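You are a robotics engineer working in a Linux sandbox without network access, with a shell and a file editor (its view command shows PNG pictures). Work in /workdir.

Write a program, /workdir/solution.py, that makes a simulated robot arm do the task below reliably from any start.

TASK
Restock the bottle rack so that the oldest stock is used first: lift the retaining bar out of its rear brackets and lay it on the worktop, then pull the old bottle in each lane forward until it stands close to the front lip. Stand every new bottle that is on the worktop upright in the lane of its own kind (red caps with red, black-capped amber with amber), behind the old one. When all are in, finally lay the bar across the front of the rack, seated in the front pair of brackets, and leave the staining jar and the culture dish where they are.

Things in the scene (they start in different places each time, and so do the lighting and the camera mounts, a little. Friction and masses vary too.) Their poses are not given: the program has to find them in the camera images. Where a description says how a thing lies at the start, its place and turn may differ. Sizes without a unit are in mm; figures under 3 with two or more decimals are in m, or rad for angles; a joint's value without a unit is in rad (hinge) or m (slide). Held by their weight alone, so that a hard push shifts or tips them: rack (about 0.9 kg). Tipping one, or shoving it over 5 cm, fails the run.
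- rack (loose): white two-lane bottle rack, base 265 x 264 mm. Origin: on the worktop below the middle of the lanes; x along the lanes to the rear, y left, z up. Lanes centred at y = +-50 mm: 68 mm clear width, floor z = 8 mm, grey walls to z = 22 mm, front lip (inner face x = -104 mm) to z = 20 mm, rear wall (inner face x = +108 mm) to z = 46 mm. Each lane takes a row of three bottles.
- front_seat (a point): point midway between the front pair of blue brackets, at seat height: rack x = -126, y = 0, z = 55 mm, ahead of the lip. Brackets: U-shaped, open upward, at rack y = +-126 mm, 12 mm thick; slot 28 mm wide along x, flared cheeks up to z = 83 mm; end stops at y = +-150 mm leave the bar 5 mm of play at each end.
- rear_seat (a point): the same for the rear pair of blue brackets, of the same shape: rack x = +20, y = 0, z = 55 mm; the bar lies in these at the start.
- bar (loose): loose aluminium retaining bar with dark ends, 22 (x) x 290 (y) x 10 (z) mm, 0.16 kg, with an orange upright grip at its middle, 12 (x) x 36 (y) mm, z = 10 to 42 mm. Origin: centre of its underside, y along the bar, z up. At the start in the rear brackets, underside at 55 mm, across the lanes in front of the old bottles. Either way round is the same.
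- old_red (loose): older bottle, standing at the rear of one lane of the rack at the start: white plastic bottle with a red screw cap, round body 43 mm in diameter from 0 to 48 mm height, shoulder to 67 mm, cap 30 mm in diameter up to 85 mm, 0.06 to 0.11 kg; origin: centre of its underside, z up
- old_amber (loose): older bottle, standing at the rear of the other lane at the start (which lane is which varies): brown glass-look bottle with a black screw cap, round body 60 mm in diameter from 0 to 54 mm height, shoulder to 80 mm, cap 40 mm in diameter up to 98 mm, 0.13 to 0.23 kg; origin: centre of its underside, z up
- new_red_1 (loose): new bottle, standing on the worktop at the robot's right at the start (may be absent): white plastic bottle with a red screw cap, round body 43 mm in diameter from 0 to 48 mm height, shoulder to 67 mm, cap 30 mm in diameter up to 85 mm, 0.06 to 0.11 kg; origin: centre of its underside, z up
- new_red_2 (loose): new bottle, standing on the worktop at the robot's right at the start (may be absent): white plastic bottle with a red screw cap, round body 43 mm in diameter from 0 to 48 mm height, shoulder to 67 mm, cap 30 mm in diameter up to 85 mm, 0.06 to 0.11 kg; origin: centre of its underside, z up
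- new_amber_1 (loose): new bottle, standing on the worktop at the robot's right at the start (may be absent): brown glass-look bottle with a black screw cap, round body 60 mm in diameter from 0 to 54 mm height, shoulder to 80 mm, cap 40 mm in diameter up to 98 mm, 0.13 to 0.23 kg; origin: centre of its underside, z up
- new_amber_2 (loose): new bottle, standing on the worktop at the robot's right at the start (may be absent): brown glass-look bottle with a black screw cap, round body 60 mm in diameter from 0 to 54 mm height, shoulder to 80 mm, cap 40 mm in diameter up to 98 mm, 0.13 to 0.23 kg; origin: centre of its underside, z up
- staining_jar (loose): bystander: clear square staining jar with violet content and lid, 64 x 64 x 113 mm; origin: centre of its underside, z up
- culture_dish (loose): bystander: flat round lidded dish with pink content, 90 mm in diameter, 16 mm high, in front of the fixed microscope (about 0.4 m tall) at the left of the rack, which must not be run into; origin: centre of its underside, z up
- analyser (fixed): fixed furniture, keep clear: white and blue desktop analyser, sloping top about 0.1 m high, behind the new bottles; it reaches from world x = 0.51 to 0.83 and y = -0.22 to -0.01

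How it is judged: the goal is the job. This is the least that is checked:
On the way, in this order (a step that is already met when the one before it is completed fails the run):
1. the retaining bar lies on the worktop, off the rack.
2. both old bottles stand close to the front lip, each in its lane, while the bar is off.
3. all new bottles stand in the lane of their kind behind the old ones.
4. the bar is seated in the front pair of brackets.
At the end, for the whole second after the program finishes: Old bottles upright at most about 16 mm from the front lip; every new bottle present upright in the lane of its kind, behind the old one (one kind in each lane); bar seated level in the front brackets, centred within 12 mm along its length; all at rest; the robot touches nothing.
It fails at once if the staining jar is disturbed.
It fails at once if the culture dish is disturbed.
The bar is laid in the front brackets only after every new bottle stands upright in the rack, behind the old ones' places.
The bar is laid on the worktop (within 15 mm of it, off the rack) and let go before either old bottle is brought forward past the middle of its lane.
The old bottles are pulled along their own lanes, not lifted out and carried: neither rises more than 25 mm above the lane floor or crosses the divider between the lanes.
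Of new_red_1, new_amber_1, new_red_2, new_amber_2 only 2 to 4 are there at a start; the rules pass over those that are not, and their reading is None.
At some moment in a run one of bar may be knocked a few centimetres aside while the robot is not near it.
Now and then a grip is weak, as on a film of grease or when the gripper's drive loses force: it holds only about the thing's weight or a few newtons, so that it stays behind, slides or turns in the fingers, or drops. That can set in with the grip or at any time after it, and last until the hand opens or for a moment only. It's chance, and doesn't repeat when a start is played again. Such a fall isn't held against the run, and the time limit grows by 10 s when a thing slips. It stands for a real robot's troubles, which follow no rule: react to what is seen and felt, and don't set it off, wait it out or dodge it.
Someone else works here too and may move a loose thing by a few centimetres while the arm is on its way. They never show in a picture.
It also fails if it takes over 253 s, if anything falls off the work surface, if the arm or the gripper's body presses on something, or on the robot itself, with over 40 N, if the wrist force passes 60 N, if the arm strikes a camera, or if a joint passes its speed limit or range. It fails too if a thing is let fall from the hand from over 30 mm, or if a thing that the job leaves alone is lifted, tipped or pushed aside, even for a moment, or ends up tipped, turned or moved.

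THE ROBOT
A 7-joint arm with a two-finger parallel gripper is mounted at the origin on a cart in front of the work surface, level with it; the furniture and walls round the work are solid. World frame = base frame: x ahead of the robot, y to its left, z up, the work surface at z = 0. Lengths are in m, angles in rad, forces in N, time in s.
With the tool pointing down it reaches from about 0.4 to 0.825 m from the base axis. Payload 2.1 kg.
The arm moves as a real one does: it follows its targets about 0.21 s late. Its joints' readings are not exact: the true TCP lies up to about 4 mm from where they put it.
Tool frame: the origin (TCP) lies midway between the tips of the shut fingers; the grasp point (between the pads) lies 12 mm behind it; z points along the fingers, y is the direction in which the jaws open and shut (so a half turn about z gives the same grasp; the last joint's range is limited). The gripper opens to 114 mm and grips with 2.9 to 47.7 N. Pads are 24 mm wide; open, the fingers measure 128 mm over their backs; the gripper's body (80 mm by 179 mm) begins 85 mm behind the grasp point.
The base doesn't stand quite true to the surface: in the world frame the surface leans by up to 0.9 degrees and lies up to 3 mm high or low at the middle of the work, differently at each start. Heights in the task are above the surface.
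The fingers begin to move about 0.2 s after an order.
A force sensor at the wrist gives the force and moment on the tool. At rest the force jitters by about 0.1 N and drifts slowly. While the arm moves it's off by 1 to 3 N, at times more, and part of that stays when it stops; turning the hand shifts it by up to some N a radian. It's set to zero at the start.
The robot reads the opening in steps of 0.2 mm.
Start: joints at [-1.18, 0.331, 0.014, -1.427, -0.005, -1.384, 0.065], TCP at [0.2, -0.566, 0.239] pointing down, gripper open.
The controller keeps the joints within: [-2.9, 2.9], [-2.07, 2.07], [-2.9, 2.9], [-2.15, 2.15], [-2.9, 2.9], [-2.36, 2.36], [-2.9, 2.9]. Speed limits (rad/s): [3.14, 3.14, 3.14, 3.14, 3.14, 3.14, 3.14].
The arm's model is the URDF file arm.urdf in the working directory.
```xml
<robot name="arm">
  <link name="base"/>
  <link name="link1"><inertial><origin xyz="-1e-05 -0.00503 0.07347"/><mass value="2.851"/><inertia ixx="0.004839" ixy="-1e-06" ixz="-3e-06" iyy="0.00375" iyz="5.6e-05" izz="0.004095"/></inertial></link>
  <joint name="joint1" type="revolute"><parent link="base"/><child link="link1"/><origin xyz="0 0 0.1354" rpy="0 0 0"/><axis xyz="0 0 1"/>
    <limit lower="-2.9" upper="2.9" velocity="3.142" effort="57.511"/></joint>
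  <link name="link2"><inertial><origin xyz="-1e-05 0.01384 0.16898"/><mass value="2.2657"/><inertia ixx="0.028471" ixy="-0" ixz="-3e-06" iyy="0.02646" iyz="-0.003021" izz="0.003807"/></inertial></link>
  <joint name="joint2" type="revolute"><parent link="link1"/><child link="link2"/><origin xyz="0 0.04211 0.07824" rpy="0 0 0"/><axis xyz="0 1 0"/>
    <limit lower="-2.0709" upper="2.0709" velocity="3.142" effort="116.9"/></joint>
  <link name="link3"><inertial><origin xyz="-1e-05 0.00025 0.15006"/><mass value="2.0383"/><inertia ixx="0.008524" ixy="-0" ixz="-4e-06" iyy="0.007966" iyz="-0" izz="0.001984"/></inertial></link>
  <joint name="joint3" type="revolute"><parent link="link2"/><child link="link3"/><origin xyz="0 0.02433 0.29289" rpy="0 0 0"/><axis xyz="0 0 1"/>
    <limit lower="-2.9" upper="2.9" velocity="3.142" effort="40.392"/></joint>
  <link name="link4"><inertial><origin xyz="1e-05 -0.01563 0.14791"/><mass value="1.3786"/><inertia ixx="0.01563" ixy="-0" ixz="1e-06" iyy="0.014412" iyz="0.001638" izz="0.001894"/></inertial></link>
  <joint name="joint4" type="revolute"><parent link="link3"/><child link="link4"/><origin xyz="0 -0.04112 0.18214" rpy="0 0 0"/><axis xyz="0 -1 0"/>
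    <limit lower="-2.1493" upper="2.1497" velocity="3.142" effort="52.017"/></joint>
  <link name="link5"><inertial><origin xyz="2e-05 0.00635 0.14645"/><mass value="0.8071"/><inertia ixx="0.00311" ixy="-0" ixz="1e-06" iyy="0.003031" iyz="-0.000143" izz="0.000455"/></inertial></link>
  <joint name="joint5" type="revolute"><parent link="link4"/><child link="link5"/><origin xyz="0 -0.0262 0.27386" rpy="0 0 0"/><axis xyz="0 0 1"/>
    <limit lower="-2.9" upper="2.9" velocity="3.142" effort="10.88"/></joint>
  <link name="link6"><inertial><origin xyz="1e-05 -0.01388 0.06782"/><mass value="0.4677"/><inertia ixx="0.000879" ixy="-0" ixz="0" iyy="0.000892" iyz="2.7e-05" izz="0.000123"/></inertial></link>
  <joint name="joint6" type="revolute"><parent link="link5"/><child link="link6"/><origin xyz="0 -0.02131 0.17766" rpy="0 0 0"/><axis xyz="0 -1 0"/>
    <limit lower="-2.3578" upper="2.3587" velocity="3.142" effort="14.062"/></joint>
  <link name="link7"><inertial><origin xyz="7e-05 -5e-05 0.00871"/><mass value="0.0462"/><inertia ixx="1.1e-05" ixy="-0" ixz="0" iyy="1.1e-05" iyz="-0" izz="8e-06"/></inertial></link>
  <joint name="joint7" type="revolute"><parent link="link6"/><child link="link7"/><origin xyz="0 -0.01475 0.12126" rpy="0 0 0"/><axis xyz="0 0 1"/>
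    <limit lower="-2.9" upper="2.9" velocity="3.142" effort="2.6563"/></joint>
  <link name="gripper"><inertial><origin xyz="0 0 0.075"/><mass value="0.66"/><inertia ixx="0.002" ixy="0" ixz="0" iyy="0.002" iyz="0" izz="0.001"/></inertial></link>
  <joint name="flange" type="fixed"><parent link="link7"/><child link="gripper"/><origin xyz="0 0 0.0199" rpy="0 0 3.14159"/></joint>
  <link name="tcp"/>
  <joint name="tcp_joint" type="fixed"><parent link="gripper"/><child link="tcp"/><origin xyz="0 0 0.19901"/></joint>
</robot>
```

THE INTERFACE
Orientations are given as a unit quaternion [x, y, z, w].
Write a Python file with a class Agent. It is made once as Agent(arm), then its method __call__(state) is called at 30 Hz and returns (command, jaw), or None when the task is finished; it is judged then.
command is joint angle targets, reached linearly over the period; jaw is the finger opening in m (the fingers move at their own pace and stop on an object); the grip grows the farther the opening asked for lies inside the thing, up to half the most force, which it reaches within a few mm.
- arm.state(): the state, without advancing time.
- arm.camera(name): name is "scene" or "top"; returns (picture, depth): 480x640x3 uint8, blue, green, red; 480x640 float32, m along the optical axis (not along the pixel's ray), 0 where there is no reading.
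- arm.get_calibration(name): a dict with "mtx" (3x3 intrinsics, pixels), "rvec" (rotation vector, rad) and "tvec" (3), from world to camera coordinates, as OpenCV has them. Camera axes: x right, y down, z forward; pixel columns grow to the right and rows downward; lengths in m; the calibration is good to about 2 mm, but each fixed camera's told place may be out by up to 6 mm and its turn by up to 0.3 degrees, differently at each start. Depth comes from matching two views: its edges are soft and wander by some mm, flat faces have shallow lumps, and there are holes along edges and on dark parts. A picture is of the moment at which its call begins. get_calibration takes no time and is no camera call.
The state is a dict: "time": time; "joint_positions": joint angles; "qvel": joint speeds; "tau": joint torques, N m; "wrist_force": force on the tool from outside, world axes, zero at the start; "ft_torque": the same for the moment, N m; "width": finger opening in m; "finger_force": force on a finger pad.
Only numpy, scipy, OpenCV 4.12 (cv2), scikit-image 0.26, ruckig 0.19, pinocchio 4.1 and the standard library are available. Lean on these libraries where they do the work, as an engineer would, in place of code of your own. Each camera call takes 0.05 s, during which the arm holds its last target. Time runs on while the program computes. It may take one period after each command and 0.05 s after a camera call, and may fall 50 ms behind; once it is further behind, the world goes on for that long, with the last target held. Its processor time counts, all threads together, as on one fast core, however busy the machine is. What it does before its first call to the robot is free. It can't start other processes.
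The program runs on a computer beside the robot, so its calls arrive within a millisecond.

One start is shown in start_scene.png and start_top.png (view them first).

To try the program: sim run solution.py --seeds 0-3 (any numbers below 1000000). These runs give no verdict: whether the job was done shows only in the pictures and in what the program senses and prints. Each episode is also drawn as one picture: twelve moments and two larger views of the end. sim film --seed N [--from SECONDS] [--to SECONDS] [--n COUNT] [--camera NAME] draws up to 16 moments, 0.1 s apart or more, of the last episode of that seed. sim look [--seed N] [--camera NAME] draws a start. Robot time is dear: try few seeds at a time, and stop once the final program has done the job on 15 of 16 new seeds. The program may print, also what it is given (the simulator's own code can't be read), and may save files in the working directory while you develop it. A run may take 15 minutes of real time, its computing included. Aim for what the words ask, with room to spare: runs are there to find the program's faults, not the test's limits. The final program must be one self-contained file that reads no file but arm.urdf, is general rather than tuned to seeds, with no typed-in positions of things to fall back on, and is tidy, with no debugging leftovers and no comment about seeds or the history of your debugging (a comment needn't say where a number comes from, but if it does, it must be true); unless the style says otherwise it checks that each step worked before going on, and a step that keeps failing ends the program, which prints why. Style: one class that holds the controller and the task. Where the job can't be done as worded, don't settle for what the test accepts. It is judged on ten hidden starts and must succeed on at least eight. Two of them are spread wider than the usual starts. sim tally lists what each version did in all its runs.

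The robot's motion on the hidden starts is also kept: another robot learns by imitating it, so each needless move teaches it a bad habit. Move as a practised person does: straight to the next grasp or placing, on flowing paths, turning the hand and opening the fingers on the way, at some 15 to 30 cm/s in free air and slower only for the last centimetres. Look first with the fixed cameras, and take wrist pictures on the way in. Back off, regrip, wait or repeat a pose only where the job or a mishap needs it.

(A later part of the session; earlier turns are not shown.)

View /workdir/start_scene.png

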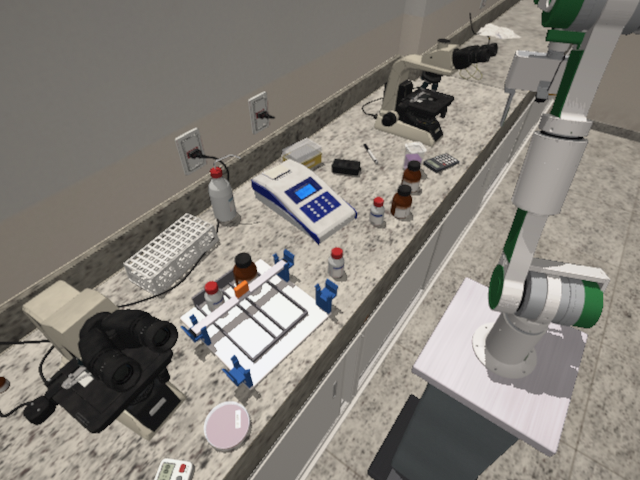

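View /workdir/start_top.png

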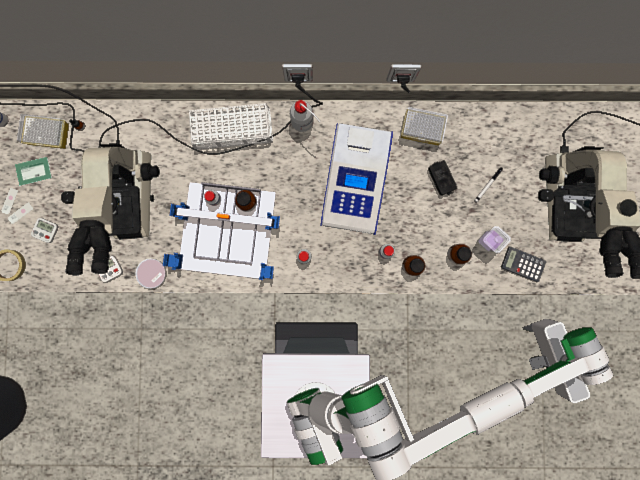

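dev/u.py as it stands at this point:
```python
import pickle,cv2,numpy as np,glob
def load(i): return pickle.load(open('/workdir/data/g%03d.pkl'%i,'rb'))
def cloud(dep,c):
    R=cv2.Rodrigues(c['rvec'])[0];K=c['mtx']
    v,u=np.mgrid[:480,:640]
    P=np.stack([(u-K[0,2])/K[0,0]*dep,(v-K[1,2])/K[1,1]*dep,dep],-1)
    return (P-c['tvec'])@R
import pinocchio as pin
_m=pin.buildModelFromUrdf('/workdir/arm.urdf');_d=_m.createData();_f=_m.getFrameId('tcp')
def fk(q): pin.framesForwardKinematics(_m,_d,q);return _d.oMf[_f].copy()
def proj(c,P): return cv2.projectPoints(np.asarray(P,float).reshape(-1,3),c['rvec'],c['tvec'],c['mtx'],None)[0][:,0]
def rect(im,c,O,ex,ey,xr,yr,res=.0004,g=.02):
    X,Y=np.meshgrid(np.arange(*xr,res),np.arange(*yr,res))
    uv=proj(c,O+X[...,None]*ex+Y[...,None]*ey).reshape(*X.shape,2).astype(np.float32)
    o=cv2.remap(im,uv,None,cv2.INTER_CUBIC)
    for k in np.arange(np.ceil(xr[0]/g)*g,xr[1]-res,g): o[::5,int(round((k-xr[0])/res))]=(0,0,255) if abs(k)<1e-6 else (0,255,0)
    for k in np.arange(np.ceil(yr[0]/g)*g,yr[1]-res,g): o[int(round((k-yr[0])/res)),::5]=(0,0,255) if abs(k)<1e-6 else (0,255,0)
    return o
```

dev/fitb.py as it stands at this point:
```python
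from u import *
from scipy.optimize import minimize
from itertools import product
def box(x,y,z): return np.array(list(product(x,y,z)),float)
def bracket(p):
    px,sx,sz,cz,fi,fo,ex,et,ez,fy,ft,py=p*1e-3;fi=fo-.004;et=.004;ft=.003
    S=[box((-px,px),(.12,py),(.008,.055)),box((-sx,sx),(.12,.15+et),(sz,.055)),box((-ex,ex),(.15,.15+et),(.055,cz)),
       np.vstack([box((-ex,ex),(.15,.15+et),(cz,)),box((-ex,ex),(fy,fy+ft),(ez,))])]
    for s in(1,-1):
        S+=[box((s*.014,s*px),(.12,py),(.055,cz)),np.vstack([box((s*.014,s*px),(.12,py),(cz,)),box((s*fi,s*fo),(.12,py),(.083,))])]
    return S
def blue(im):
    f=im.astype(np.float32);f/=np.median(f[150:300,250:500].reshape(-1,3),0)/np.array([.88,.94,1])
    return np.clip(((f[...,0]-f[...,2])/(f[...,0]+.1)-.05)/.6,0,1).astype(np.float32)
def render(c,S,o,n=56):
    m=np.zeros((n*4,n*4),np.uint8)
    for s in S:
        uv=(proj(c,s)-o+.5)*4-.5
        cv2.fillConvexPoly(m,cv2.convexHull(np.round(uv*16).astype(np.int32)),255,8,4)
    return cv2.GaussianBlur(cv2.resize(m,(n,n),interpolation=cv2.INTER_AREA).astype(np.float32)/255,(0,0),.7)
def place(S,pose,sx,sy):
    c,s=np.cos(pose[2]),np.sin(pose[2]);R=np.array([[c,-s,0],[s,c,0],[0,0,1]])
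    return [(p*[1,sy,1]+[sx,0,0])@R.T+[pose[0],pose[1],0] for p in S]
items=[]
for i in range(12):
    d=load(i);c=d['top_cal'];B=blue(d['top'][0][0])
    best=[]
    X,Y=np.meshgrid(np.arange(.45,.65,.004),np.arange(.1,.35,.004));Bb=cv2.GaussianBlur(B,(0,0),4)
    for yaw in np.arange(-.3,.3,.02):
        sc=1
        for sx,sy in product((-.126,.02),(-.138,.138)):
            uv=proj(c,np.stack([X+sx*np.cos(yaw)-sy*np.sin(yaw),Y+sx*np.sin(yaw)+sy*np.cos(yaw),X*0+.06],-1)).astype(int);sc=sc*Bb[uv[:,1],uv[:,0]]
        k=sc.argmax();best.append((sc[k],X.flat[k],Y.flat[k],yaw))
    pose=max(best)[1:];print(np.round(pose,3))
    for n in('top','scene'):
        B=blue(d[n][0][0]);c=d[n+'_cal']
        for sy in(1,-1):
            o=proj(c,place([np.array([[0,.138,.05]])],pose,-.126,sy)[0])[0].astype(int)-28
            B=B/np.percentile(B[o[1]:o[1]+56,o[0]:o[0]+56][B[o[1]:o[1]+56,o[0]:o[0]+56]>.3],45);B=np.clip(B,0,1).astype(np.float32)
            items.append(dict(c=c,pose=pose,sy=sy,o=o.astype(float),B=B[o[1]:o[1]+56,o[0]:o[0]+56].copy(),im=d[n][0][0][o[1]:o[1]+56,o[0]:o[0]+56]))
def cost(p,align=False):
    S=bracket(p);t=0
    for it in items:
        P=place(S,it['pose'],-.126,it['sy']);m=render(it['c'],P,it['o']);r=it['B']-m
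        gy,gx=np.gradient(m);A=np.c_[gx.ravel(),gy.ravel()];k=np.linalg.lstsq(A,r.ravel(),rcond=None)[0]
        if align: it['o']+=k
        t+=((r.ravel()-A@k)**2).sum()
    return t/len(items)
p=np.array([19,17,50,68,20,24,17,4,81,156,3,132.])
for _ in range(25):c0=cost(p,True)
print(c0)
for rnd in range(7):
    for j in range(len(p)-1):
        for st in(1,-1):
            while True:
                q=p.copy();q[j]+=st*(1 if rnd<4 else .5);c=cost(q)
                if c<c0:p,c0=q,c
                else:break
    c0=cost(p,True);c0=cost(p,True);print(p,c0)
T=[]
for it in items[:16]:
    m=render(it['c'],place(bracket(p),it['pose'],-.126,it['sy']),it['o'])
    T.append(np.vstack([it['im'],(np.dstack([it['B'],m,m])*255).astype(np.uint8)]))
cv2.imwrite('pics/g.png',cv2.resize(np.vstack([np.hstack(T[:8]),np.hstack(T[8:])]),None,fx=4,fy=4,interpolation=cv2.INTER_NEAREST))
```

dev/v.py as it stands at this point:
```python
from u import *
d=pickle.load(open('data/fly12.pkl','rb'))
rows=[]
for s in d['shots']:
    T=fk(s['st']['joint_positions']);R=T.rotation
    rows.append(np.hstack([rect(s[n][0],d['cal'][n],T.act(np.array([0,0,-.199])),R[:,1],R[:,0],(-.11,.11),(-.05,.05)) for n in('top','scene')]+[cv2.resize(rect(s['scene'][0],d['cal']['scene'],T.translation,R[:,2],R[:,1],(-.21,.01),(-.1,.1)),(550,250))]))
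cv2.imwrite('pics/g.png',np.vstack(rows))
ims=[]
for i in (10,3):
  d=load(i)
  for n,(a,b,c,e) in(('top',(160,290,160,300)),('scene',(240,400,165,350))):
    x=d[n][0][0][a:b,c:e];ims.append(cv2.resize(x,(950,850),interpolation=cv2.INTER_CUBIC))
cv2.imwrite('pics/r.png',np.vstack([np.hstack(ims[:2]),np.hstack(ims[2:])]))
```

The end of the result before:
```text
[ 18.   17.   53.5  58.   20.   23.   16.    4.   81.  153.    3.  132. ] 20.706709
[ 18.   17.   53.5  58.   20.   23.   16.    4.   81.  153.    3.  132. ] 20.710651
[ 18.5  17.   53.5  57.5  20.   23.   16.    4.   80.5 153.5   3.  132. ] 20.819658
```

```bash
cd /workdir; cat > solution.py <<'E'
"""Restock the bottle rack: bar off, old bottles forward, new bottles behind them, bar on in front.

Things are found by matching their silhouettes in the two fixed cameras.  The same pictures show the
hand, which ties the cameras and the worktop to the arm.  All planning is done in the worktop frame
(the base frame, levelled to the surface).  A hand pose is (x, y, z, yaw, lean) of the grasp point:
at yaw 0 the jaws work along y, and lean turns the hand about the jaws' direction.
"""
from itertools import product
from types import SimpleNamespace as Record

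import cv2
import numpy as np
import pinocchio as pin
import ruckig
from scipy import ndimage
from scipy.optimize import least_squares
from scipy.spatial.transform import Rotation

cv2.setNumThreads(1)


def box(xs, ys, zs):
    return np.array(list(product(xs, ys, zs)), float)


def lathe(*rings):
    """Points of a solid of revolution, from (radius, height) pairs."""
    a = np.linspace(0, 2 * np.pi, 20, endpoint=False)
    return np.vstack([np.c_[r * np.cos(a), r * np.sin(a), np.full(a.size, z)] for r, z in rings])


def bracket(x, side):
    solids = [box((-.019, .019), (.120, .132), (.008, .055)), box((-.017, .017), (.120, .154), (.052, .055)),
              np.vstack([box((-.016, .016), (.150, .154), [.055]), box((-.016, .016), (.154, .157), [.082])])]
    solids += [np.vstack([box((s * .014, s * .019), (.120, .132), [.055]),
                          box((s * .019, s * .023), (.120, .132), [.083])]) for s in (1, -1)]
    return [s * (1, side, 1) + (x, 0, 0) for s in solids]


def turn(yaw, lean=0.):
    cy, sy, cl, sl = np.cos(yaw), np.sin(yaw), np.cos(lean), np.sin(lean)
    return np.array([[cy * cl, -sy, cy * sl], [sy * cl, cy, sy * sl], [-sl, 0, cl]])


def wrap(angle, period=np.pi):
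    return (angle + period / 2) % period - period / 2


PERIOD = 1 / 30
CAMERAS = ("top", "scene")
TRIES = 5

# The rack, in its own frame
FLOOR, LIP, REAR_WALL, LANE_Y, LANE_HALF = .008, -.104, .108, .050, .034
FRONT_SEAT, REAR_SEAT, SEAT_Z = -.126, .020, .055
RACK_OUTLINE = box((-.150, .120), (-.158, .158), [0])
LIP_GAP, ROW_PITCH = .005, .070

# Each kind: its convex solids, grouped by colour; the width and height at which it is gripped
KINDS = {
    "rack": Record(parts=[("blue", bracket(x, s)) for x in (FRONT_SEAT, REAR_SEAT) for s in (1, -1)]
                   + [("wall", [box((REAR_WALL, .113), (-.088, .088), (FLOOR, .046))])]),
    "bar": Record(width=.012, grip=.030, height=.042,
                  parts=[("orange", [box((-.006, .006), (-.018, .018), (.010, .042))]),
                         ("pale", [box((-.011, .011), (y, y + .058), (0, .010)) for y in np.arange(5) * .058 - .145])]),
    "red": Record(width=.043, grip=.036, height=.085,
                  parts=[("red", [lathe((.015, .068), (.015, .085))]),
                         ("pale", [lathe((.0215, 0), (.0215, .048), (.013, .067))])]),
    "amber": Record(width=.060, grip=.040, height=.098,
                    parts=[("dark", [lathe((.020, .080), (.020, .098)),
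                                     lathe((.030, .046), (.030, .056), (.026, .069), (.017, .080))]),
                           ("label", [lathe((.030, 0), (.030, .046))])]),
}
MATCHED = {"blue": (), "orange": (), "red": (), "dark": ("blue", "wall", "label")}  # colour: look-alikes

# The hand, in the tool frame
PAD_BACK = .012
WRIST_BACK = .328
RIM = np.array([.0215, .088, -.199])  # half sizes and height of the bright rim round the body's top face
BODY = [box((-.025, .025), (-.092, .092), (-.200, -.097)), box((-.062, -.020), (-.020, .020), (-.125, -.082))]
BALL = np.array([p / np.linalg.norm(p) for p in box(*[(-1, 0, 1)] * 3) if p.any()])
DOWN = np.diag([1., -1., -1.])
SHOULDER, ARM_SPAN = np.array([0, 0, .2136]), (.452, .905)

# Motion
SPEED, RISE_SPEED, PULL_SPEED, LANDING_SPEED, TURN_SPEED = .28, .22, .16, .04, 1.7
TALLEST = .113  # nothing between the microscopes and within reach stands higher
HEADROOM = .028
SQUEEZE, JAW_PLAY = .005, .024
BUMP = 9.

# Plan view of the bench between the microscopes, indexed [x, y]
CELL = .004
GRID = np.stack(np.meshgrid(np.arange(.28, .94, CELL), np.arange(-.68, .58, CELL), indexing="ij"), -1)

# Spread of the calibration errors: two cameras (turn, shift), worktop (lean, height), joint offsets
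SPREAD = np.r_[[.0025] * 3, [.0035] * 3, [.0025] * 3, [.0035] * 3, .004, .004, .0025, [.002] * 7]
PIXEL_NOISE = .3


class Mishap(Exception):
    """A step went wrong and may be tried again."""


class Failure(Exception):
    """The job cannot be finished."""


class Agent:
    def __init__(self, arm):
        self.arm = arm
        self.model = pin.buildModelFromUrdf("arm.urdf")
        self.data = self.model.createData()
        self.tcp = self.model.getFrameId("tcp")
        self.level, self.lift = self._axes(4), self._axes(1)
        self.told = {name: arm.get_calibration(name) for name in CAMERAS}
        self.things, self.held = [], None
        self.landmarks, self.hand_marks = [], []
        self.clutter = np.zeros((0, 3))
        self.script = self._restock()

    def __call__(self, state):
        self.state = state
        try:
            next(self.script)
        except StopIteration:
            return None
        except Failure as why:
            print(f"Stopped: {why}")
            return None
        return self._advance(), self.jaw

    # ------------------------------------------------------------------ the task

    def _restock(self):
        self._start()
        self._survey()
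        while True:
            job = self._next_job()
            if job is None:
                yield from self._withdraw()
                job = self._next_job()
                if job is None:
                    print("Done: the rack is restocked and the bar is seated in front.")
                    return
            step, thing = job
            thing.tries[step.__name__] = tries = thing.tries.get(step.__name__, 0) + 1
            if tries > TRIES:
                raise Failure(f"{step.__name__.strip('_').replace('_', ' ')} keeps failing for the {thing.name}")
            try:
                yield from step(thing)
            except Mishap as why:
                print(f"{self.state['time']:.1f} s, {thing.name}: {why}")
                yield from self._recover()

    def _next_job(self):
        """The first thing that is not yet where it belongs, and the step that takes it there."""
        lost = [t for t in self.things if t.lost]
        old = [b for b in self.bottles if b.old and not self._at_front(b)]
        new = [b for b in self.bottles if not b.old and not self._stocked(b)]
        if lost:
            return self._search, lost[0]
        if (old or new) and not self.bar.parked:
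            return self._park_bar, self.bar
        if old:
            return self._pull_forward, min(old, key=lambda b: np.linalg.norm(b.at[:2] - self.pose[:2]))
        if new:
            return self._stock, min(new, key=lambda b: np.linalg.norm(b.at[:2] - self.rack.at[:2]))
        if not self._seated(FRONT_SEAT):
            return self._seat_bar, self.bar
        return None

    def _in_lane(self, bottle):
        x, y, _ = self._on_rack(bottle.at)
        return LIP < x < REAR_WALL and abs(y - self.lanes[bottle.kind]) < LANE_HALF + .004 - bottle.width / 2

    def _at_front(self, bottle):
        return self._in_lane(bottle) and self._on_rack(bottle.at)[0] - bottle.width / 2 - LIP < .012

    def _stocked(self, bottle):
        return self._in_lane(bottle) and self._on_rack(bottle.at)[0] > LIP + bottle.width

    def _seated(self, seat):
        x, y, z = self._on_rack(self.bar.at)
        return (abs(x - seat) < .006 and abs(y) < .009 and abs(z - SEAT_Z) < .005
                and abs(wrap(self.bar.yaw - self.rack.yaw)) < .06)

    def _on_rack(self, point):
        return (point - self.rack.at) @ turn(self.rack.yaw)

    def _from_rack(self, x, y, z):
        return self.rack.at + turn(self.rack.yaw) @ (x, y, z)

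    def _park_bar(self, bar):
        spot, yaw = self._parking_spot()
        grip_yaw = self._hand_yaw(bar.yaw + np.pi / 2, bar.at)
        yield from self._pick(bar, grip_yaw, self._lean(bar, grip_yaw, spot, yaw + np.pi / 2))
        yield from self._place(bar, lambda: spot, self._hand_yaw(yaw + np.pi / 2, spot))
        bar.parked = True

    def _seat_bar(self, bar):
        def seat():
            return self._from_rack(FRONT_SEAT, 0, SEAT_Z)

        grip_yaw = self._hand_yaw(bar.yaw + np.pi / 2, bar.at)
        yield from self._pick(bar, grip_yaw, self._lean(bar, grip_yaw, seat(), self.rack.yaw + np.pi / 2))
        bar.parked = False
        yield from self._place(bar, seat, self._hand_yaw(self.rack.yaw + np.pi / 2, seat()))

    def _pull_forward(self, bottle):
        def front():
            return self._from_rack(LIP + LIP_GAP + bottle.width / 2, self.lanes[bottle.kind], FLOOR)

        yaw = self._hand_yaw(self.rack.yaw, bottle.at)
        lean = self._lean(bottle, yaw, front(), yaw)
        yield from self._pick(bottle, yaw, lean)
        goal = np.r_[front() + (0, 0, bottle.grip), self.goal[3:]]
        self._aim_lift(goal[2] + .002, LANDING_SPEED)
        self._aim_level(goal, PULL_SPEED)
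        yield from self._until(lambda: self._to_go() < .004, guard=True)
        self._aim_lift(goal[2], LANDING_SPEED)
        yield from self._until(self._arrived)
        yield from self._release(bottle, front())

    def _stock(self, bottle):
        def slot():
            row = [self._on_rack(b.at)[0] for b in self.bottles
                   if b is not bottle and b.kind == bottle.kind and self._in_lane(b)]
            places = np.arange(LIP + bottle.width / 2, REAR_WALL - bottle.width / 2, .001)
            gaps = np.minimum(np.abs(places[:, None] - row).min(1) - bottle.width,
                              REAR_WALL - bottle.width / 2 - places)
            gaps = np.where(places > min(row), np.minimum(gaps, ROW_PITCH - bottle.width), -1)
            if gaps.max() < .002:
                raise Mishap("no room in its lane")
            return self._from_rack(places[gaps.argmax()], self.lanes[bottle.kind], FLOOR)

        yaw, play = self._free_grip(bottle)
        yield from self._pick(bottle, yaw, self._lean(bottle, yaw, slot(), self.rack.yaw), play)
        yield from self._place(bottle, slot, self._hand_yaw(self.rack.yaw, slot()))

    def _search(self, thing):
        raise Mishap("not where it was expected")
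        yield

    def _recover(self):
        raise Failure("mishap")
        yield

    def _withdraw(self):
        """Lift the hand clear and check the finished rack."""
        self._aim_lift(TALLEST + PAD_BACK + 2 * HEADROOM)
        yield from self._until(self._arrived)
        yield from self._wait(.2)
        self._look()

    # ------------------------------------------------------------------ picking and placing

    def _pick(self, thing, yaw, lean, play=JAW_PLAY):
        def goal():
            return np.r_[thing.at + (0, 0, thing.grip), yaw, lean]

        clear = TALLEST + PAD_BACK
        yield from self._rise(clear)
        self.jaw = thing.width + play
        self._aim_level(goal())
        for mark in np.arange(self._to_go() - .25, .12, -.2) if len(self.hand_marks) < 4 else ():
            yield from self._until(lambda: self._to_go() < mark)
            yield from self._sight_hand()
            self._aim_level(goal())
        yield from self._until(lambda: self._to_go() < .035)
        self._check(thing)
        self._aim_level(goal())
        yield from self._until(lambda: self._to_go() < .012 and abs(self.state["width"] - self.jaw) < .012)
        self._aim_lift(goal()[2])
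        yield from self._until(self._arrived, guard=True)
        yield from self._grip(thing)

    def _grip(self, thing):
        self.jaw = thing.width - SQUEEZE
        deadline = self.state["time"] + 1.2
        yield from self._wait(.15)
        self._look(but=thing)
        yield from self._until(lambda: self.state["time"] > deadline or
                               self.state["finger_force"] > 2 and self.state["width"] < thing.width + .002)
        if abs(self.state["width"] - thing.width) > .003:
            raise Mishap("the fingers did not close on it")
        self.held = thing

    def _place(self, thing, spot, yaw):
        def goal():
            return np.r_[spot() + (0, 0, thing.grip + .0005), yaw, self.goal[4]]

        yield from self._rise(TALLEST + thing.grip)
        self._aim_level(goal())
        yield from self._until(lambda: self._to_go() < .010)
        self._aim_lift(goal()[2] + .012, arrive=-LANDING_SPEED)
        yield from self._until(self._arrived, guard=True)
        self._aim_lift(goal()[2], LANDING_SPEED)
        yield from self._until(self._arrived, guard=True)
        yield from self._release(thing, spot())

    def _release(self, thing, spot):
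        yield from self._wait(.06)
        self.held = None
        self.jaw = thing.width + JAW_PLAY
        thing.at, thing.yaw, thing.marks = spot, self.goal[3] - np.pi / 2, []
        yield from self._wait(.1)
        self._look(but=thing)
        yield from self._until(lambda: self.state["width"] > thing.width + .002)

    def _rise(self, clear):
        """Head for the travelling height; sideways travel may begin when this returns."""
        above = self.pose[2] > clear + HEADROOM + .02
        self._aim_lift(clear + HEADROOM, LANDING_SPEED if above else RISE_SPEED)
        yield from self._until(lambda: self.pose[2] > clear - .012)

    def _hand_yaw(self, yaw, at):
        """Of the two equivalent hand turns, the nearer one that the last joint allows."""
        options = self.pose[3] + wrap(yaw - self.pose[3]) + np.array([0, np.pi, -np.pi])
        return min(options[np.abs(np.arctan2(at[1], at[0]) - options) < 2.7], key=lambda a: abs(a - self.pose[3]))

    def _lean(self, thing, yaw, spot, spot_yaw):
        """The least lean of the hand with which the arm reaches both the thing and its destination."""
        ends = (thing.at, yaw), (spot, yaw + wrap(spot_yaw - yaw))
        for lean in sorted(np.linspace(-.4, .4, 41), key=abs):
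            if all(self._reaches(np.r_[at + (0, 0, thing.grip), a, lean]) for at, a in ends):
                return lean
        raise Failure(f"the {thing.name} or its destination is out of reach")

    @staticmethod
    def _reaches(pose):
        wrist = pose[:3] + turn(*pose[3:])[:, 2] * WRIST_BACK
        return ARM_SPAN[0] < np.linalg.norm(wrist - SHOULDER) < ARM_SPAN[1]

    def _free_grip(self, bottle):
        """The hand turn and the play of the jaws that keep the hand clear of a bottle's neighbours."""
        points = self.clutter - bottle.at
        distance = np.hypot(points[:, 0], points[:, 1])
        points = points[(distance > bottle.width / 2 + .014) & (distance < .14) & (points[:, 2] > .02)]
        if self._over_rack(bottle.at):
            return self._hand_yaw(self.rack.yaw, bottle.at), JAW_PLAY
        options = []
        for twist, play in product(np.radians(np.arange(-90, 91, 15)), (JAW_PLAY, .016)):
            x, y, z = np.abs(points @ turn(self.rack.yaw + twist)).T
            fingers = np.hypot(np.maximum(x - .012, 0), np.maximum(y - (bottle.width + play) / 2 - .010, 0))
            body = np.hypot(np.maximum(x - .060, 0), np.maximum(y - .090, 0)) + np.maximum(bottle.grip + .085 - z, 0)
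            room = min(fingers.min(initial=.02), body.min(initial=.012) + .008)
            options.append((room + play / 3 - .003 * abs(twist), twist, play))
        _, twist, play = max(options)
        return self._hand_yaw(self.rack.yaw + twist, bottle.at), play

    def _over_rack(self, point):
        x, y, _ = self._on_rack(point)
        return RACK_OUTLINE[0, 0] < x < RACK_OUTLINE[-1, 0] and abs(y) < .132

    def _parking_spot(self):
        """A near stretch of bare worktop with room for the bar and for the hand above it."""
        def distance_from(points, mask=None):
            mask = np.zeros(GRID.shape[:2], bool) if mask is None else mask.copy()
            mask[self._cells(points)] = True
            return ndimage.distance_transform_edt(~mask) * CELL

        def on_rack(xs, ys):
            return self.rack.at + box(np.arange(*xs, .002), np.arange(*ys, .002), [0]) @ turn(self.rack.yaw).T

        height = self.clutter[:, 2]
        low = distance_from(np.vstack([self.clutter, on_rack(*RACK_OUTLINE[[0, -1], :2].T)]), ~self.bare)
        tall = distance_from(np.vstack([self.clutter[height > .092], on_rack((LIP, .095), (-.07, .07))]))
        towering = distance_from(self.clutter[height > .14])
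        spots = GRID[::2, ::2].reshape(-1, 2)
        radius = np.linalg.norm(spots, axis=1)
        spots = spots[(low[::2, ::2].ravel() > .025) & (radius > .45) & (radius < .78)]
        best = []
        for twist in np.radians(np.arange(-90, 90, 7.5)):
            across, along = turn(self.rack.yaw + twist)[:2, :2].T
            bar = self._cells(spots[:, None] + np.linspace(-.14, .14, 15)[:, None] * along)
            hand = self._cells(spots[:, None] + np.linspace(-.07, .07, 5)[:, None] * across)
            room = np.min([low[bar].min(1) - .011, tall[hand].min(1) - .02, towering[bar].min(1) - .06], axis=0)
            score = np.minimum(room, .05) - .05 * np.linalg.norm(spots - self.rack.at[:2], axis=1) - .002 * abs(twist)
            i = score.argmax()
            best.append((score[i], room[i], *spots[i], self.rack.yaw + twist))
        _, room, x, y, yaw = max(best)
        if room < .005:
            raise Failure("no room on the worktop for the bar")
        return np.array([x, y, 0.]), yaw

    # ------------------------------------------------------------------ motion

    @staticmethod
    def _axes(count):
        axes = Record(generator=ruckig.Ruckig(count, PERIOD), now=ruckig.InputParameter(count),
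                      next=ruckig.OutputParameter(count), moving=False)
        axes.now.synchronization = ruckig.Synchronization.Phase
        return axes

    def _start(self):
        self.errors, self.expected_errors = np.zeros(SPREAD.size), np.zeros(SPREAD.size)
        self._apply_calibration()
        self.applied_errors = self.errors.copy()
        self.q = np.array(self.state["joint_positions"], float)
        self.jaw = self.state["width"]
        self._halt()

    def _halt(self):
        """Make the hand's present pose the commanded one."""
        tool = self._tool(self.state["joint_positions"])
        rotation = tool.rotation @ DOWN
        yaw = np.arctan2(-rotation[0, 1], rotation[1, 1])
        self.pose = np.r_[tool.act(np.array([0, 0, -PAD_BACK])), yaw, np.arctan2(-rotation[2, 0], rotation[2, 2])]
        self.goal = self.pose.copy()
        for axes, position in (self.level, self.pose[[0, 1, 3, 4]]), (self.lift, self.pose[[2]]):
            axes.now.current_position = position
            axes.now.current_velocity = axes.now.current_acceleration = 0 * position
            axes.moving = False

    def _aim_level(self, goal, speed=SPEED):
        self.goal[[0, 1, 3, 4]] = self.level.now.target_position = goal[[0, 1, 3, 4]]
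        way = np.abs(goal[:2] - self.pose[:2])
        share = np.maximum(way / (np.linalg.norm(way) + 1e-9), .3)
        self.level.now.max_velocity = np.r_[speed * share, TURN_SPEED, .8]
        self.level.now.max_acceleration = np.r_[.8 * share, 4., 2.]
        self.level.now.max_jerk = np.r_[5. * share, 25., 12.]
        self.level.moving = True

    def _aim_lift(self, z, speed=RISE_SPEED, arrive=0.):
        self.goal[2] = z
        now = self.lift.now
        now.target_position, now.target_velocity = [z], [arrive]
        now.max_velocity, now.max_acceleration, now.max_jerk = [speed], [.8], [6.]
        self.lift.moving = True

    def _advance(self):
        """One period along the trajectory, as joint targets."""
        for axes, index in (self.level, [0, 1, 3, 4]), (self.lift, [2]):
            if axes.moving:
                axes.moving = axes.generator.update(axes.now, axes.next) == ruckig.Result.Working
                axes.next.pass_to_input(axes.now)
                self.pose[index] = axes.next.new_position
        self.applied_errors += .2 * (self.errors - self.applied_errors)
        rotation = turn(*self.pose[3:]) @ DOWN
        target = self._worktop(self.applied_errors) * pin.SE3(rotation, self.pose[:3] + rotation[:, 2] * PAD_BACK)
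        q = self.q.copy()
        for _ in range(3):
            jacobian = pin.computeFrameJacobian(self.model, self.data, q + self.applied_errors[15:], self.tcp,
                                                pin.LOCAL_WORLD_ALIGNED)
            tool = pin.updateFramePlacement(self.model, self.data, self.tcp)
            miss = np.r_[target.translation - tool.translation, pin.log3(target.rotation @ tool.rotation.T)]
            q += np.linalg.solve(np.vstack([jacobian, np.eye(7)[2]]), np.r_[miss, -.02 * q[2]])  # elbow kept up
        q = np.clip(q, self.model.lowerPositionLimit + .01, self.model.upperPositionLimit - .01)
        self.q = self.q + np.clip(q - self.q, -2.5 * PERIOD, 2.5 * PERIOD)
        return self.q

    def _to_go(self):
        return np.linalg.norm(self.goal[:2] - self.pose[:2]) + .05 * np.abs(self.goal[3:] - self.pose[3:]).sum()

    def _arrived(self):
        return not (self.level.moving or self.lift.moving)

    def _until(self, done, guard=False):
        """Keep moving until done(), minding the grip and, with guard, the wrist force."""
        rest = np.array(self.state["wrist_force"])
        while not done():
            yield
            if self.held and self.state["width"] < self.held.width - .003:
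                raise Mishap("it slipped from the fingers")
            if guard and np.linalg.norm(self.state["wrist_force"] - rest) > BUMP:
                self._halt()
                raise Mishap("the hand met something")

    def _wait(self, seconds):
        end = self.state["time"] + seconds
        yield from self._until(lambda: self.state["time"] > end)

    def _tool(self, q):
        pin.framesForwardKinematics(self.model, self.data, q + self.errors[15:])
        return self._worktop(self.errors).actInv(self.data.oMf[self.tcp])

    # ------------------------------------------------------------------ calibration

    @staticmethod
    def _worktop(errors):
        """The worktop frame in the base frame."""
        rotation, middle = pin.exp3(np.r_[errors[12:14], 0]), np.array([.55, 0, 0])
        return pin.SE3(rotation, middle - rotation @ middle + (0, 0, errors[14]))

    def _camera_pose(self, name, errors):
        """The base frame in a camera's frame."""
        told, error = self.told[name], errors[6 * CAMERAS.index(name):]
        return pin.SE3(pin.exp3(error[:3]), error[3:6]) * pin.SE3(pin.exp3(np.ravel(told["rvec"])), np.ravel(told["tvec"]))

    def _projections(self, errors):
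        return {name: self.told[name]["mtx"] @ (self._camera_pose(name, errors) * self._worktop(errors)).homogeneous[:3]
                for name in CAMERAS}

    def _apply_calibration(self):
        self.projection = self._projections(self.errors)
        self.eye = {name: -np.linalg.solve(p[:, :3], p[:, 3]) for name, p in self.projection.items()}
        for thing in self.things:
            self._fit(thing)

    def _pixels(self, name, points):
        p = points @ self.projection[name][:, :3].T + self.projection[name][:, 3]
        return p[..., :2] / p[..., 2:]

    @staticmethod
    def _misses(marks, points, projections):
        """Weighted distances between where points project and where their marks were seen."""
        p = np.einsum("nij,nj->ni", np.array([projections[m.camera] for m in marks]), np.c_[points, np.ones(len(marks))])
        miss = p[:, :2] / p[:, 2:] - np.array([m.pixel for m in marks])
        return np.einsum("nij,nj->ni", np.array([m.weight for m in marks]), miss).ravel()

    def _calibrate(self):
        """Bundle adjustment over the things seen by both cameras at the start and all sightings of the hand."""
        marks = [m for t in self.landmarks for m in t.marks] + self.hand_marks
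        rack, *others = self.landmarks
        local = np.array([m.point for m in rack.marks])
        offsets = np.array([m.point + (0, 0, t.at[2]) for t in others for m in t.marks]) * (0, 0, 1)
        owner = [i for i, t in enumerate(others) for _ in t.marks]
        hands = np.array([m.point for m in self.hand_marks]).reshape(-1, 3)
        jacobians = np.array([m.jacobian for m in self.hand_marks]).reshape(-1, 3, 7)

        def misses(x):
            errors, (rack_x, rack_y, yaw), places = np.split(x, [SPREAD.size, SPREAD.size + 3])
            worktop = self._worktop(errors)
            points = np.vstack([local @ turn(yaw).T + (rack_x, rack_y, 0),
                                offsets + places.reshape(-1, 2)[owner] @ np.eye(2, 3),
                                (hands + jacobians @ errors[15:] - worktop.translation) @ worktop.rotation])
            return np.r_[self._misses(marks, points, self._projections(errors)), (errors - self.expected_errors) / SPREAD]

        start = np.r_[self.errors, rack.at[:2], rack.yaw, np.ravel([t.at[:2] for t in others])]
        here = misses(start)
        slope = np.array([misses(start + step) - here for step in np.eye(start.size) * 1e-5]).T / 1e-5
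        fit = least_squares(lambda d: here + slope @ d, 0 * start, lambda d: slope.copy(), loss="soft_l1", f_scale=1.5,
                            x_scale=.003, max_nfev=8)
        self.errors = self.errors + fit.x[:SPREAD.size]
        self.residual = here + slope @ fit.x
        self._apply_calibration()

    def _mark_hand(self, view):
        """Find the bright rim of the gripper's body near where the joints put it."""
        tool = self._tool(view.q)
        sides = [(np.c_[np.full(32, s * RIM[0]), np.r_[-.078:-.034:16j, .034:.078:16j]], (0, 1, 0)) for s in (1, -1)]
        sides += [(np.c_[np.linspace(-.013, .013, 14), np.full(14, s * RIM[1])], (1, 0, 0)) for s in (1, -1)]
        points = np.vstack([np.c_[p, np.full(len(p), RIM[2])] for p, _ in sides]) @ tool.rotation.T + tool.translation
        tangents = np.vstack([np.tile(t, (len(p), 1)) for p, t in sides]) @ tool.rotation.T
        pixels = self._pixels(view.name, points)
        normals = (self._pixels(view.name, points + .001 * tangents) - pixels) @ [[0, 1], [-1, 0]]
        normals /= np.linalg.norm(normals, axis=1, keepdims=True)
        steps = np.arange(-12, 12.1, .25)
        probes = (pixels[:, None] + steps[:, None] * normals[:, None]).astype(np.float32)
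        profile = np.log(cv2.remap(view.picture, probes, None, cv2.INTER_CUBIC).mean(2) + 10)
        flanks = np.roll(profile, 6, 1), np.roll(profile, -6, 1)
        ridge = np.clip(profile - np.maximum(*flanks), -.03, .06) + np.clip(profile - np.mean(flanks, 0), -.1, .2) / 2
        shift = np.zeros(2)
        for span, step in (7, .5), (.6, .1):
            shifts = shift + box(*[np.arange(-span, span + step / 2, step)] * 2, [0])[:, :2]
            rows = np.broadcast_to(np.arange(len(points)), (len(shifts), len(points)))
            response = ndimage.map_coordinates(ridge, [rows, (shifts @ normals.T + 12) * 4], order=1)
            best = response.sum(1).argmax()
            shift, found = shifts[best], response[best] > .04
        support = normals[found].T @ normals[found]
        if found.mean() < .45 or np.linalg.eigvalsh(support)[0] < 5:
            return
        middle = np.array([0, 0, RIM[2]])
        jacobian = pin.computeFrameJacobian(self.model, self.data, view.q, self.tcp, pin.LOCAL_WORLD_ALIGNED)
        tcp = pin.updateFramePlacement(self.model, self.data, self.tcp)
        self.hand_marks.append(Record(
            camera=view.name, pixel=self._pixels(view.name, tool.act(middle)) + shift, weight=np.eye(2) / PIXEL_NOISE,
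            point=tcp.act(middle), jacobian=jacobian[:3] - pin.skew(tcp.rotation @ middle) @ jacobian[3:]))

    def _sight_hand(self):
        for name in CAMERAS:
            self._mark_hand(self._view(name))
            yield from self._wait(.15)
        self._calibrate()

    # ------------------------------------------------------------------ seeing

    def _view(self, name):
        state = self.arm.state()
        picture, depth = self.arm.camera(name)
        view = Record(name=name, picture=picture, depth=depth, q=np.array(state["joint_positions"]))
        tool = self._tool(view.q)
        half = state["width"] / 2
        fingers = [box((-.013, .013), (s * half, s * (half + .011)), (-.097, 0)) for s in (1, -1)]
        solids = [s @ tool.rotation.T + tool.translation for s in BODY + fingers]
        shoulder, elbow, wrist, flange = (self.data.oMi[i] for i in (2, 4, 6, 7))
        motor = wrist.act(np.array([0, .05, 0]))
        for a, b, radius in ((shoulder.translation, elbow.translation, .09), (elbow.translation, motor, .06),
                             (elbow.translation, wrist.translation, .06), (wrist.translation, flange.translation, .045)):
            solids.append(np.vstack([a + radius * BALL, b + radius * BALL]))
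        view.open = np.ones(depth.shape, np.uint8)
        for solid in solids:
            self._draw(view.open, self._pixels(name, solid), 0)
        view.open = cv2.erode(view.open, np.ones((3, 3), np.uint8))
        bench = self._pixels(name, np.insert(GRID[20:-20:3, 20:-40:3], 2, 0, axis=-1)).reshape(-1, 2)
        u, v = np.clip(bench, 0, (639, 479)).astype(int).T
        view.white = np.median(picture[v, u][view.open[v, u] > 0], axis=0) / (.88, .94, 1)  # the worktop is beige
        return view

    @staticmethod
    def _draw(canvas, pixels, value):
        cv2.fillConvexPoly(canvas, cv2.convexHull(np.round(pixels * 16).astype(np.int32)), value, cv2.LINE_8, 4)

    @staticmethod
    def _colour(view, colour, window=np.s_[:, :]):
        """How much each pixel has of a colour, from 0 to 1."""
        b, g, r = cv2.split(view.picture[window].astype(np.float32) / view.white.astype(np.float32))
        if colour == "blue":
            share = ((b - r) / (b + .1) - .05) / .45
        elif colour == "red":
            share = ((r - g - 2 * np.maximum(g - b, 0)) / (r + .1) - .05) / .45
        elif colour == "orange":
            share = (np.minimum(r - g, g - b) - .08) / .14
        else:
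            share = (.60 - np.maximum(g, b)) / .25
        return np.clip(share, 0, 1)

    @staticmethod
    def _placed(thing, points):
        return points @ turn(thing.yaw).T + thing.at

    def _match(self, view, thing, part, reach):
        """Slide a part's silhouette over the picture: a mark, None if it is hidden, False if it is not there."""
        colour, solids = part
        middle = np.vstack(solids).mean(0)
        centre = self._placed(thing, middle)
        outlines = [self._pixels(view.name, self._placed(thing, s)) for s in solids]
        distance = np.linalg.norm(centre - self.eye[view.name])
        slack = int(np.ceil(reach / distance * self.told[view.name]["mtx"][0, 0])) + 1
        low = np.vstack(outlines).min(0).astype(int) - 4
        size = np.vstack(outlines).max(0).astype(int) + 6 - low
        (u0, v0), (u1, v1) = low - slack, low + size + slack
        if min(u0, v0) < 0 or u1 > 640 or v1 > 480:
            return None
        shape = np.zeros(size[::-1] * 4, np.uint8)
        for outline in outlines:
            self._draw(shape, (outline - low + .5) * 4 - .5, 255)
        shape = cv2.GaussianBlur(cv2.resize(shape, tuple(size), interpolation=cv2.INTER_AREA) / np.float32(255), (0, 0), .7)

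        window = np.s_[v0:v1, u0:u1]
        usable = view.open[window].copy()
        for other in self.things:
            if other.lost or np.linalg.norm(other.at - centre) > .35:
                continue
            for other_part in other.parts:
                alike = other_part[0] in (colour, *MATCHED[colour])
                if other is thing and (other_part is part or not alike):
                    continue
                for solid in other_part[1]:
                    solid = self._placed(other, solid)
                    if alike or np.linalg.norm(solid - self.eye[view.name], axis=1).min() < distance:
                        self._draw(usable, self._pixels(view.name, solid) - (u0, v0), 0)
        if view.name == "top" and colour == "dark":
            own = cv2.copyMakeBorder((shape > .02).astype(np.uint8), *[slack] * 4, cv2.BORDER_CONSTANT)
            usable |= own & view.open[window] & (reach > .006)
        usable = usable.astype(np.float32)
        seen = self._colour(view, colour, window) * usable

        def slide(image, template):
            return cv2.matchTemplate(image, template, cv2.TM_CCORR)

        shown = slide(usable, shape ** 2)
        whole = (shape ** 2).sum()
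        rim = (cv2.dilate(shape, np.ones((5, 5))) > .3).astype(np.float32)
        misfit = (slide(seen ** 2, rim) - 2 * slide(seen, shape) + shown) / (shown + 1e-3)
        misfit[shown < .3 * whole] = 9
        row, column = np.unravel_index((misfit + .15 * (1 - shown / whole)).argmin(), misfit.shape)
        if misfit[row, column] > .4:
            return None if shown[slack, slack] < .6 * whole else False

        patch = np.s_[row:row + size[1], column:column + size[0]]
        gradient = np.stack(np.gradient(shape)[::-1], -1)
        visible = gradient * usable[patch][..., None]
        basis = np.c_[-visible.reshape(-1, 2), (shape * usable[patch]).ravel()]
        *fine, gain = np.linalg.lstsq(basis, seen[patch].ravel(), rcond=None)[0]
        support = basis[:, :2].T @ basis[:, :2] / ((gradient ** 2).sum() / 2)
        shift = np.array([column, row]) - slack + np.clip(np.array(fine) / gain, -1.5, 1.5)
        return Record(camera=view.name, point=middle, pixel=self._pixels(view.name, centre) + shift,
                      weight=np.linalg.cholesky(support + 1e-3 * np.eye(2)).T / PIXEL_NOISE / (1 + (colour == "dark")))

    def _fit(self, thing):
        """Move a thing, at its present height, to agree with its marks; returns the worst miss that is left."""
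        if not thing.marks:
            return 0.
        points, start = np.array([m.point for m in thing.marks]), np.r_[thing.at[:2], thing.yaw]

        def misses(x):
            placed = points @ turn(x[2]).T + (x[0], x[1], thing.at[2])
            return np.r_[self._misses(thing.marks, placed, self.projection), (x - start) / (.05, .05, .1)]

        fit = least_squares(misses, start, method="lm", xtol=1e-4)
        thing.at, thing.yaw = np.r_[fit.x[:2], thing.at[2]], fit.x[2]
        return np.abs(fit.fun).max()

    def _locate(self, thing, views, reach):
        """Refresh a thing's place: True if it was seen, None if it is hidden, False if it is gone."""
        before = thing.at, thing.yaw, thing.marks
        for reach in (reach, .005):
            results = [self._match(view, thing, part, reach) for view in views
                       for part in thing.parts if part[0] in MATCHED]
            thing.marks = [m for m in results if m]
            enough = len(thing.marks) >= (3 if thing.kind == "rack" else 1)
            worst = self._fit(thing) if enough else 0.
        thing.worst = worst
        if enough and worst < 8:
            if thing.kind == "bar":
                self._orient_bar(views)
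            return True
        thing.at, thing.yaw, thing.marks = before
        return False if enough or False in results else None

    def _orient_bar(self, views):
        """Turn the bar about its grip until its long edges lie on edges in the pictures."""
        bar = self.bar
        if self._seated(FRONT_SEAT) or self._seated(REAR_SEAT):
            bar.yaw += wrap(self.rack.yaw - bar.yaw)
            return
        yaws = bar.yaw + np.radians(np.arange(-90, 90, .75))
        strips = box((-.016, -.007, .016, .007), np.r_[-.135:-.03:24j, .03:.135:24j], [.010])
        points = Rotation.from_euler("z", yaws[:, None]).as_matrix() @ strips.T + bar.at[:, None]
        score = 0
        for view in views:
            probes = self._pixels(view.name, points.transpose(0, 2, 1)).astype(np.float32)
            colours = np.log(cv2.remap(view.picture, probes, None, cv2.INTER_LINEAR) + 20.).reshape(len(yaws), 2, 2, -1, 3)
            shown = cv2.remap(view.open, probes, None, cv2.INTER_NEAREST).reshape(len(yaws), 2, 2, -1).min(2)
            step = colours[:, :, 1] - colours[:, :, 0]
            edge = np.clip(step[..., 0], -.1, .15) + np.clip(2 * (step[..., 0] - step[..., 2]), -.1, .2)
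            score = score + (edge * shown).sum((1, 2))
        bar.yaw = yaws[ndimage.gaussian_filter1d(score, 1, mode="wrap").argmax()]

    def _look(self, but=None):
        """Refresh everything that the two cameras can see."""
        views = [self._view(name) for name in CAMERAS]
        if len(self.hand_marks) < 24:
            for view in views:
                self._mark_hand(view)
            self._calibrate()
        for thing in self.things:
            if thing is not but:
                thing.seen = self._locate(thing, views, .012)
                if thing.seen is False:
                    thing.seen = self._locate(thing, views, .06)
                    thing.lost = thing.seen is False
        self._map_clutter(views[0])

    def _check(self, thing):
        """A last glance from the side before the hand goes down, in case the thing has been moved."""
        view = self._view("scene")
        before = thing.at, thing.yaw, thing.marks
        seen = self._locate(thing, [view], .06)
        if seen is False:
            raise Mishap("it is no longer in sight")
        if np.linalg.norm(thing.at - before[0]) < .006:
            thing.at, thing.yaw, thing.marks = before

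    def _cloud(self, view, depth):
        """Worktop-frame points for every second pixel."""
        v, u = np.mgrid[:480:2, :640:2]
        rays = np.dstack([u, v, np.ones_like(u)]) @ np.linalg.inv(self.projection[view.name][:, :3]).T
        return rays * depth[::2, ::2, None] + self.eye[view.name]

    def _surface(self, points):
        """The plane (slope x, slope y, height at the middle) that the bare worktop has in a depth picture."""
        points = points[(np.abs(points - (.6, 0, 0)) < (.23, .65, .03)).all(-1)][::4]
        basis, keep = np.c_[points[:, 0] - .55, points[:, 1], np.ones(len(points))], np.s_[:]
        for band in .012, .008, .006, .006:
            plane = np.linalg.lstsq(basis[keep], points[keep, 2], rcond=None)[0]
            keep = np.abs(basis @ plane - points[:, 2]) < band
        return plane

    def _map_clutter(self, view):
        """Update the points of all that stands on the worktop; returns the height of each pixel."""
        depth = np.where(view.depth > 0, view.depth, -cv2.dilate(np.where(view.depth > 0, -view.depth, -9), np.ones((5, 5))))
        points = self._cloud(view, cv2.medianBlur(depth, 5))
        slope_x, slope_y, height = self._surface(points)
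        points[..., 2] -= slope_x * (points[..., 0] - .55) + slope_y * points[..., 1] + height
        shown = cv2.erode(view.open, np.ones((9, 9), np.uint8))
        on_bench = ((points[..., :2] > GRID[0, 0]) & (points[..., :2] < GRID[-1, -1])).all(-1)
        u, v = np.clip(self._pixels(view.name, self.clutter), 0, (639, 479)).astype(int).T
        self.clutter = np.vstack([self.clutter[shown[v, u] == 0],
                                  points[on_bench & (points[..., 2] > .016) & (shown[::2, ::2] > 0)]])
        return cv2.resize(points[..., 2].astype(np.float32), (640, 480))

    @staticmethod
    def _cells(points):
        index = np.round((points[..., :2] - GRID[0, 0]) / CELL).astype(int)
        return tuple(np.moveaxis(np.clip(index, 0, np.array(GRID.shape[:2]) - 1), -1, 0))

    def _plan_view(self, image, z):
        """A top-camera image laid onto the plan, for things at height z."""
        probes = self._pixels("top", np.insert(GRID, 2, z, axis=-1)).astype(np.float32)
        return cv2.remap(image, probes, None, cv2.INTER_LINEAR)

    def _thing(self, kind, at, yaw=0.):
        return Record(**vars(KINDS[kind]), kind=kind, name=kind, at=np.array(at, float), yaw=yaw, marks=[],
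                      tries={}, lost=False, old=False, parked=False)

    def _find_rack(self, view):
        """The pose that puts blue under all four brackets."""
        blue = cv2.GaussianBlur(self._plan_view(self._colour(view, "blue"), SEAT_Z), (0, 0), 3)
        spots, best = GRID[::2, ::2].reshape(-1, 2), []
        corners = box((FRONT_SEAT, REAR_SEAT), (-.138, .138), [0])
        for yaw in np.arange(-.7, .71, .035):
            offsets = (corners @ turn(yaw).T)[:, :2]
            near = spots[blue[self._cells(spots + offsets[0])] > .2]
            if len(near):
                score = blue[self._cells(near[:, None] + offsets)].prod(1)
                best.append((score.max(), *near[score.argmax()], yaw))
        score, x, y, yaw = max(best, default=[0] * 4)
        if score < .01:
            raise Failure("the rack is not in sight")
        return np.array([x, y, 0]), yaw

    def _find_bottles(self, views, heights):
        """Every upright bottle within reach."""
        top, found = views[0], []
        for kind, colour, z, blur in ("red", "red", .082, 2), ("amber", "dark", .075, 4):
            share = cv2.GaussianBlur(self._plan_view(self._colour(top, colour), z), (0, 0), blur)
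            height = self._plan_view(heights, z)
            fits = (ndimage.maximum_filter(height, 5) > .06) & (ndimage.maximum_filter(height, 21) < .14)
            peaks = (share == ndimage.maximum_filter(share, 9)) & (share > .55) & fits
            for spot in GRID[peaks & (np.linalg.norm(GRID, axis=-1) < .83)]:
                bottle = self._thing(kind, np.r_[spot, FLOOR * self._over_rack(np.r_[spot, 0])])
                self.things.append(bottle)
                found.append(bottle)
        for bottle in found[:]:
            if not self._locate(bottle, views, .015):
                self.things.remove(bottle)
                found.remove(bottle)
        return found

    def _survey(self):
        """Find everything from the start pose."""
        views = [self._view(name) for name in CAMERAS]
        slope_x, slope_y, _ = np.mean([self._surface(self._cloud(v, v.depth)) for v in views], axis=0)
        self.expected_errors[12:14] = self.errors[12:14] = slope_y, -slope_x
        self._apply_calibration()
        heights = self._map_clutter(views[0])
        self.bare = ((self._plan_view(heights, 0) > -.02)
                     & (cv2.blur(self._plan_view(self._colour(views[0], "dark"), 0), (2, 2)) < .8))

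        self.rack = self._thing("rack", *self._find_rack(views[0]))
        self.bar = self._thing("bar", self._from_rack(REAR_SEAT, 0, SEAT_Z), self.rack.yaw)
        self.things = [self.rack, self.bar]
        for thing in self.things:
            self._locate(thing, views[:1], .015)
        self.bottles = self._find_bottles(views[:1], heights)
        for reach in .025, .008:
            for thing in self.things:
                thing.marks = [m for view in views for part in thing.parts if part[0] in MATCHED
                               if (m := self._match(view, thing, part, reach))]
            if len(self.rack.marks) < 4 or not self.bar.marks:
                raise Failure("the rack with its bar is not in sight")
            self.landmarks = [Record(**vars(t)) for t in self.things if t.marks]
            self._calibrate()
        self._mark_hand(views[0])
        self.bar.yaw = self.rack.yaw

        self.lanes = {}
        for bottle in self.bottles:
            bottle.old = self._over_rack(bottle.at)
            bottle.name = f"{'old' if bottle.old else 'new'} {bottle.kind} bottle"
            if bottle.old:
                self.lanes[bottle.kind] = np.copysign(LANE_Y, self._on_rack(bottle.at)[1])
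        if sorted(self.lanes.values()) != [-LANE_Y, LANE_Y]:
            raise Failure("the rack does not show one old bottle of each kind, one in each lane")
        self.applied_errors = self.errors.copy()
        self._halt()
E
sed -i 's/^from types import SimpleNamespace as Record$//' solution.py
python3 - <<'E'
s=open('/workdir/solution.py').read()
s=s.replace('''cv2.setNumThreads(1)

''','''cv2.setNumThreads(1)


class Record:
    """A bag of named values."""

    def __init__(self, **values):
        vars(self).update(values)

''').replace("from itertools import product\n\n\n","from itertools import product\n\n")
open('/workdir/solution.py','w').write(s)
E
cat > dev/off.py <<'E'
import sys,time;sys.path.insert(0,'/workdir')
from u import *
import solution as S
np.set_printoptions(linewidth=200,suppress=True,precision=1)
class Fake:
    def __init__(s,d): s.d=d
    def state(s): return s.d['st']
    def get_calibration(s,n): return s.d[n+'_cal']
    def camera(s,n): return s.d[n][0]
def overlay(a,im,n,sc=3):
    o=cv2.resize(im,None,fx=sc,fy=sc,interpolation=cv2.INTER_CUBIC)
    for t in a.things:
        for c,ss in t.parts:
            for s in ss: cv2.polylines(o,[cv2.convexHull((((a._pixels(n,a._placed(t,s))+.5)*sc-.5)*16).astype(np.int32))],True,(0,255,0) if not t.lost else (0,0,255),1,16,4)
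    return o
if __name__=='__main__':
  T=[]
  for i in range(12):
    d=load(i);a=S.Agent(Fake(d));a.state=d['st'];t=time.process_time();a._start();a._survey();t1=time.process_time();sp,yaw=a._parking_spot();t2=time.process_time()
    print(i,'t %.2f %.2f'%(t1-t,t2-t1),'hand',len(a.hand_marks),'rms %.2f'%a.residual[:-22].std(),'err',a.errors[:15]*1e3)
    for t in a.things: print('   ',t.name,a._on_rack(t.at)*1e3 if t.old or t.kind=='bar' else t.at*1e3,len(t.marks),'%.1f'%a._fit(t), np.degrees(a._free_grip(t)[0]).round() if 'new' in t.name else '')
    a.things.append(a._thing('bar',sp,yaw))
    T.append(overlay(a,d['top'][0][0],'top',2)[200:620,250:1100])
  cv2.imwrite('pics/g.png',np.vstack([np.hstack(T[i:i+2]) for i in range(0,12,2)]))
E
python3 dev/off.py
```

```text
Traceback (most recent call last):
  File "/workdir/dev/off.py", line 19, in <module>
    d=load(i);a=S.Agent(Fake(d));a.state=d['st'];t=time.process_time();a._start();a._survey();t1=time.process_time();sp,yaw=a._parking_spot();t2=time.process_time()
                                                                                  ~~~~~~~~~^^
  File "/workdir/solution.py", line 873, in _survey
    raise Failure("the rack does not show one old bottle of each kind, one in each lane")
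solution.Failure: the rack does not show one old bottle of each kind, one in each lane
```

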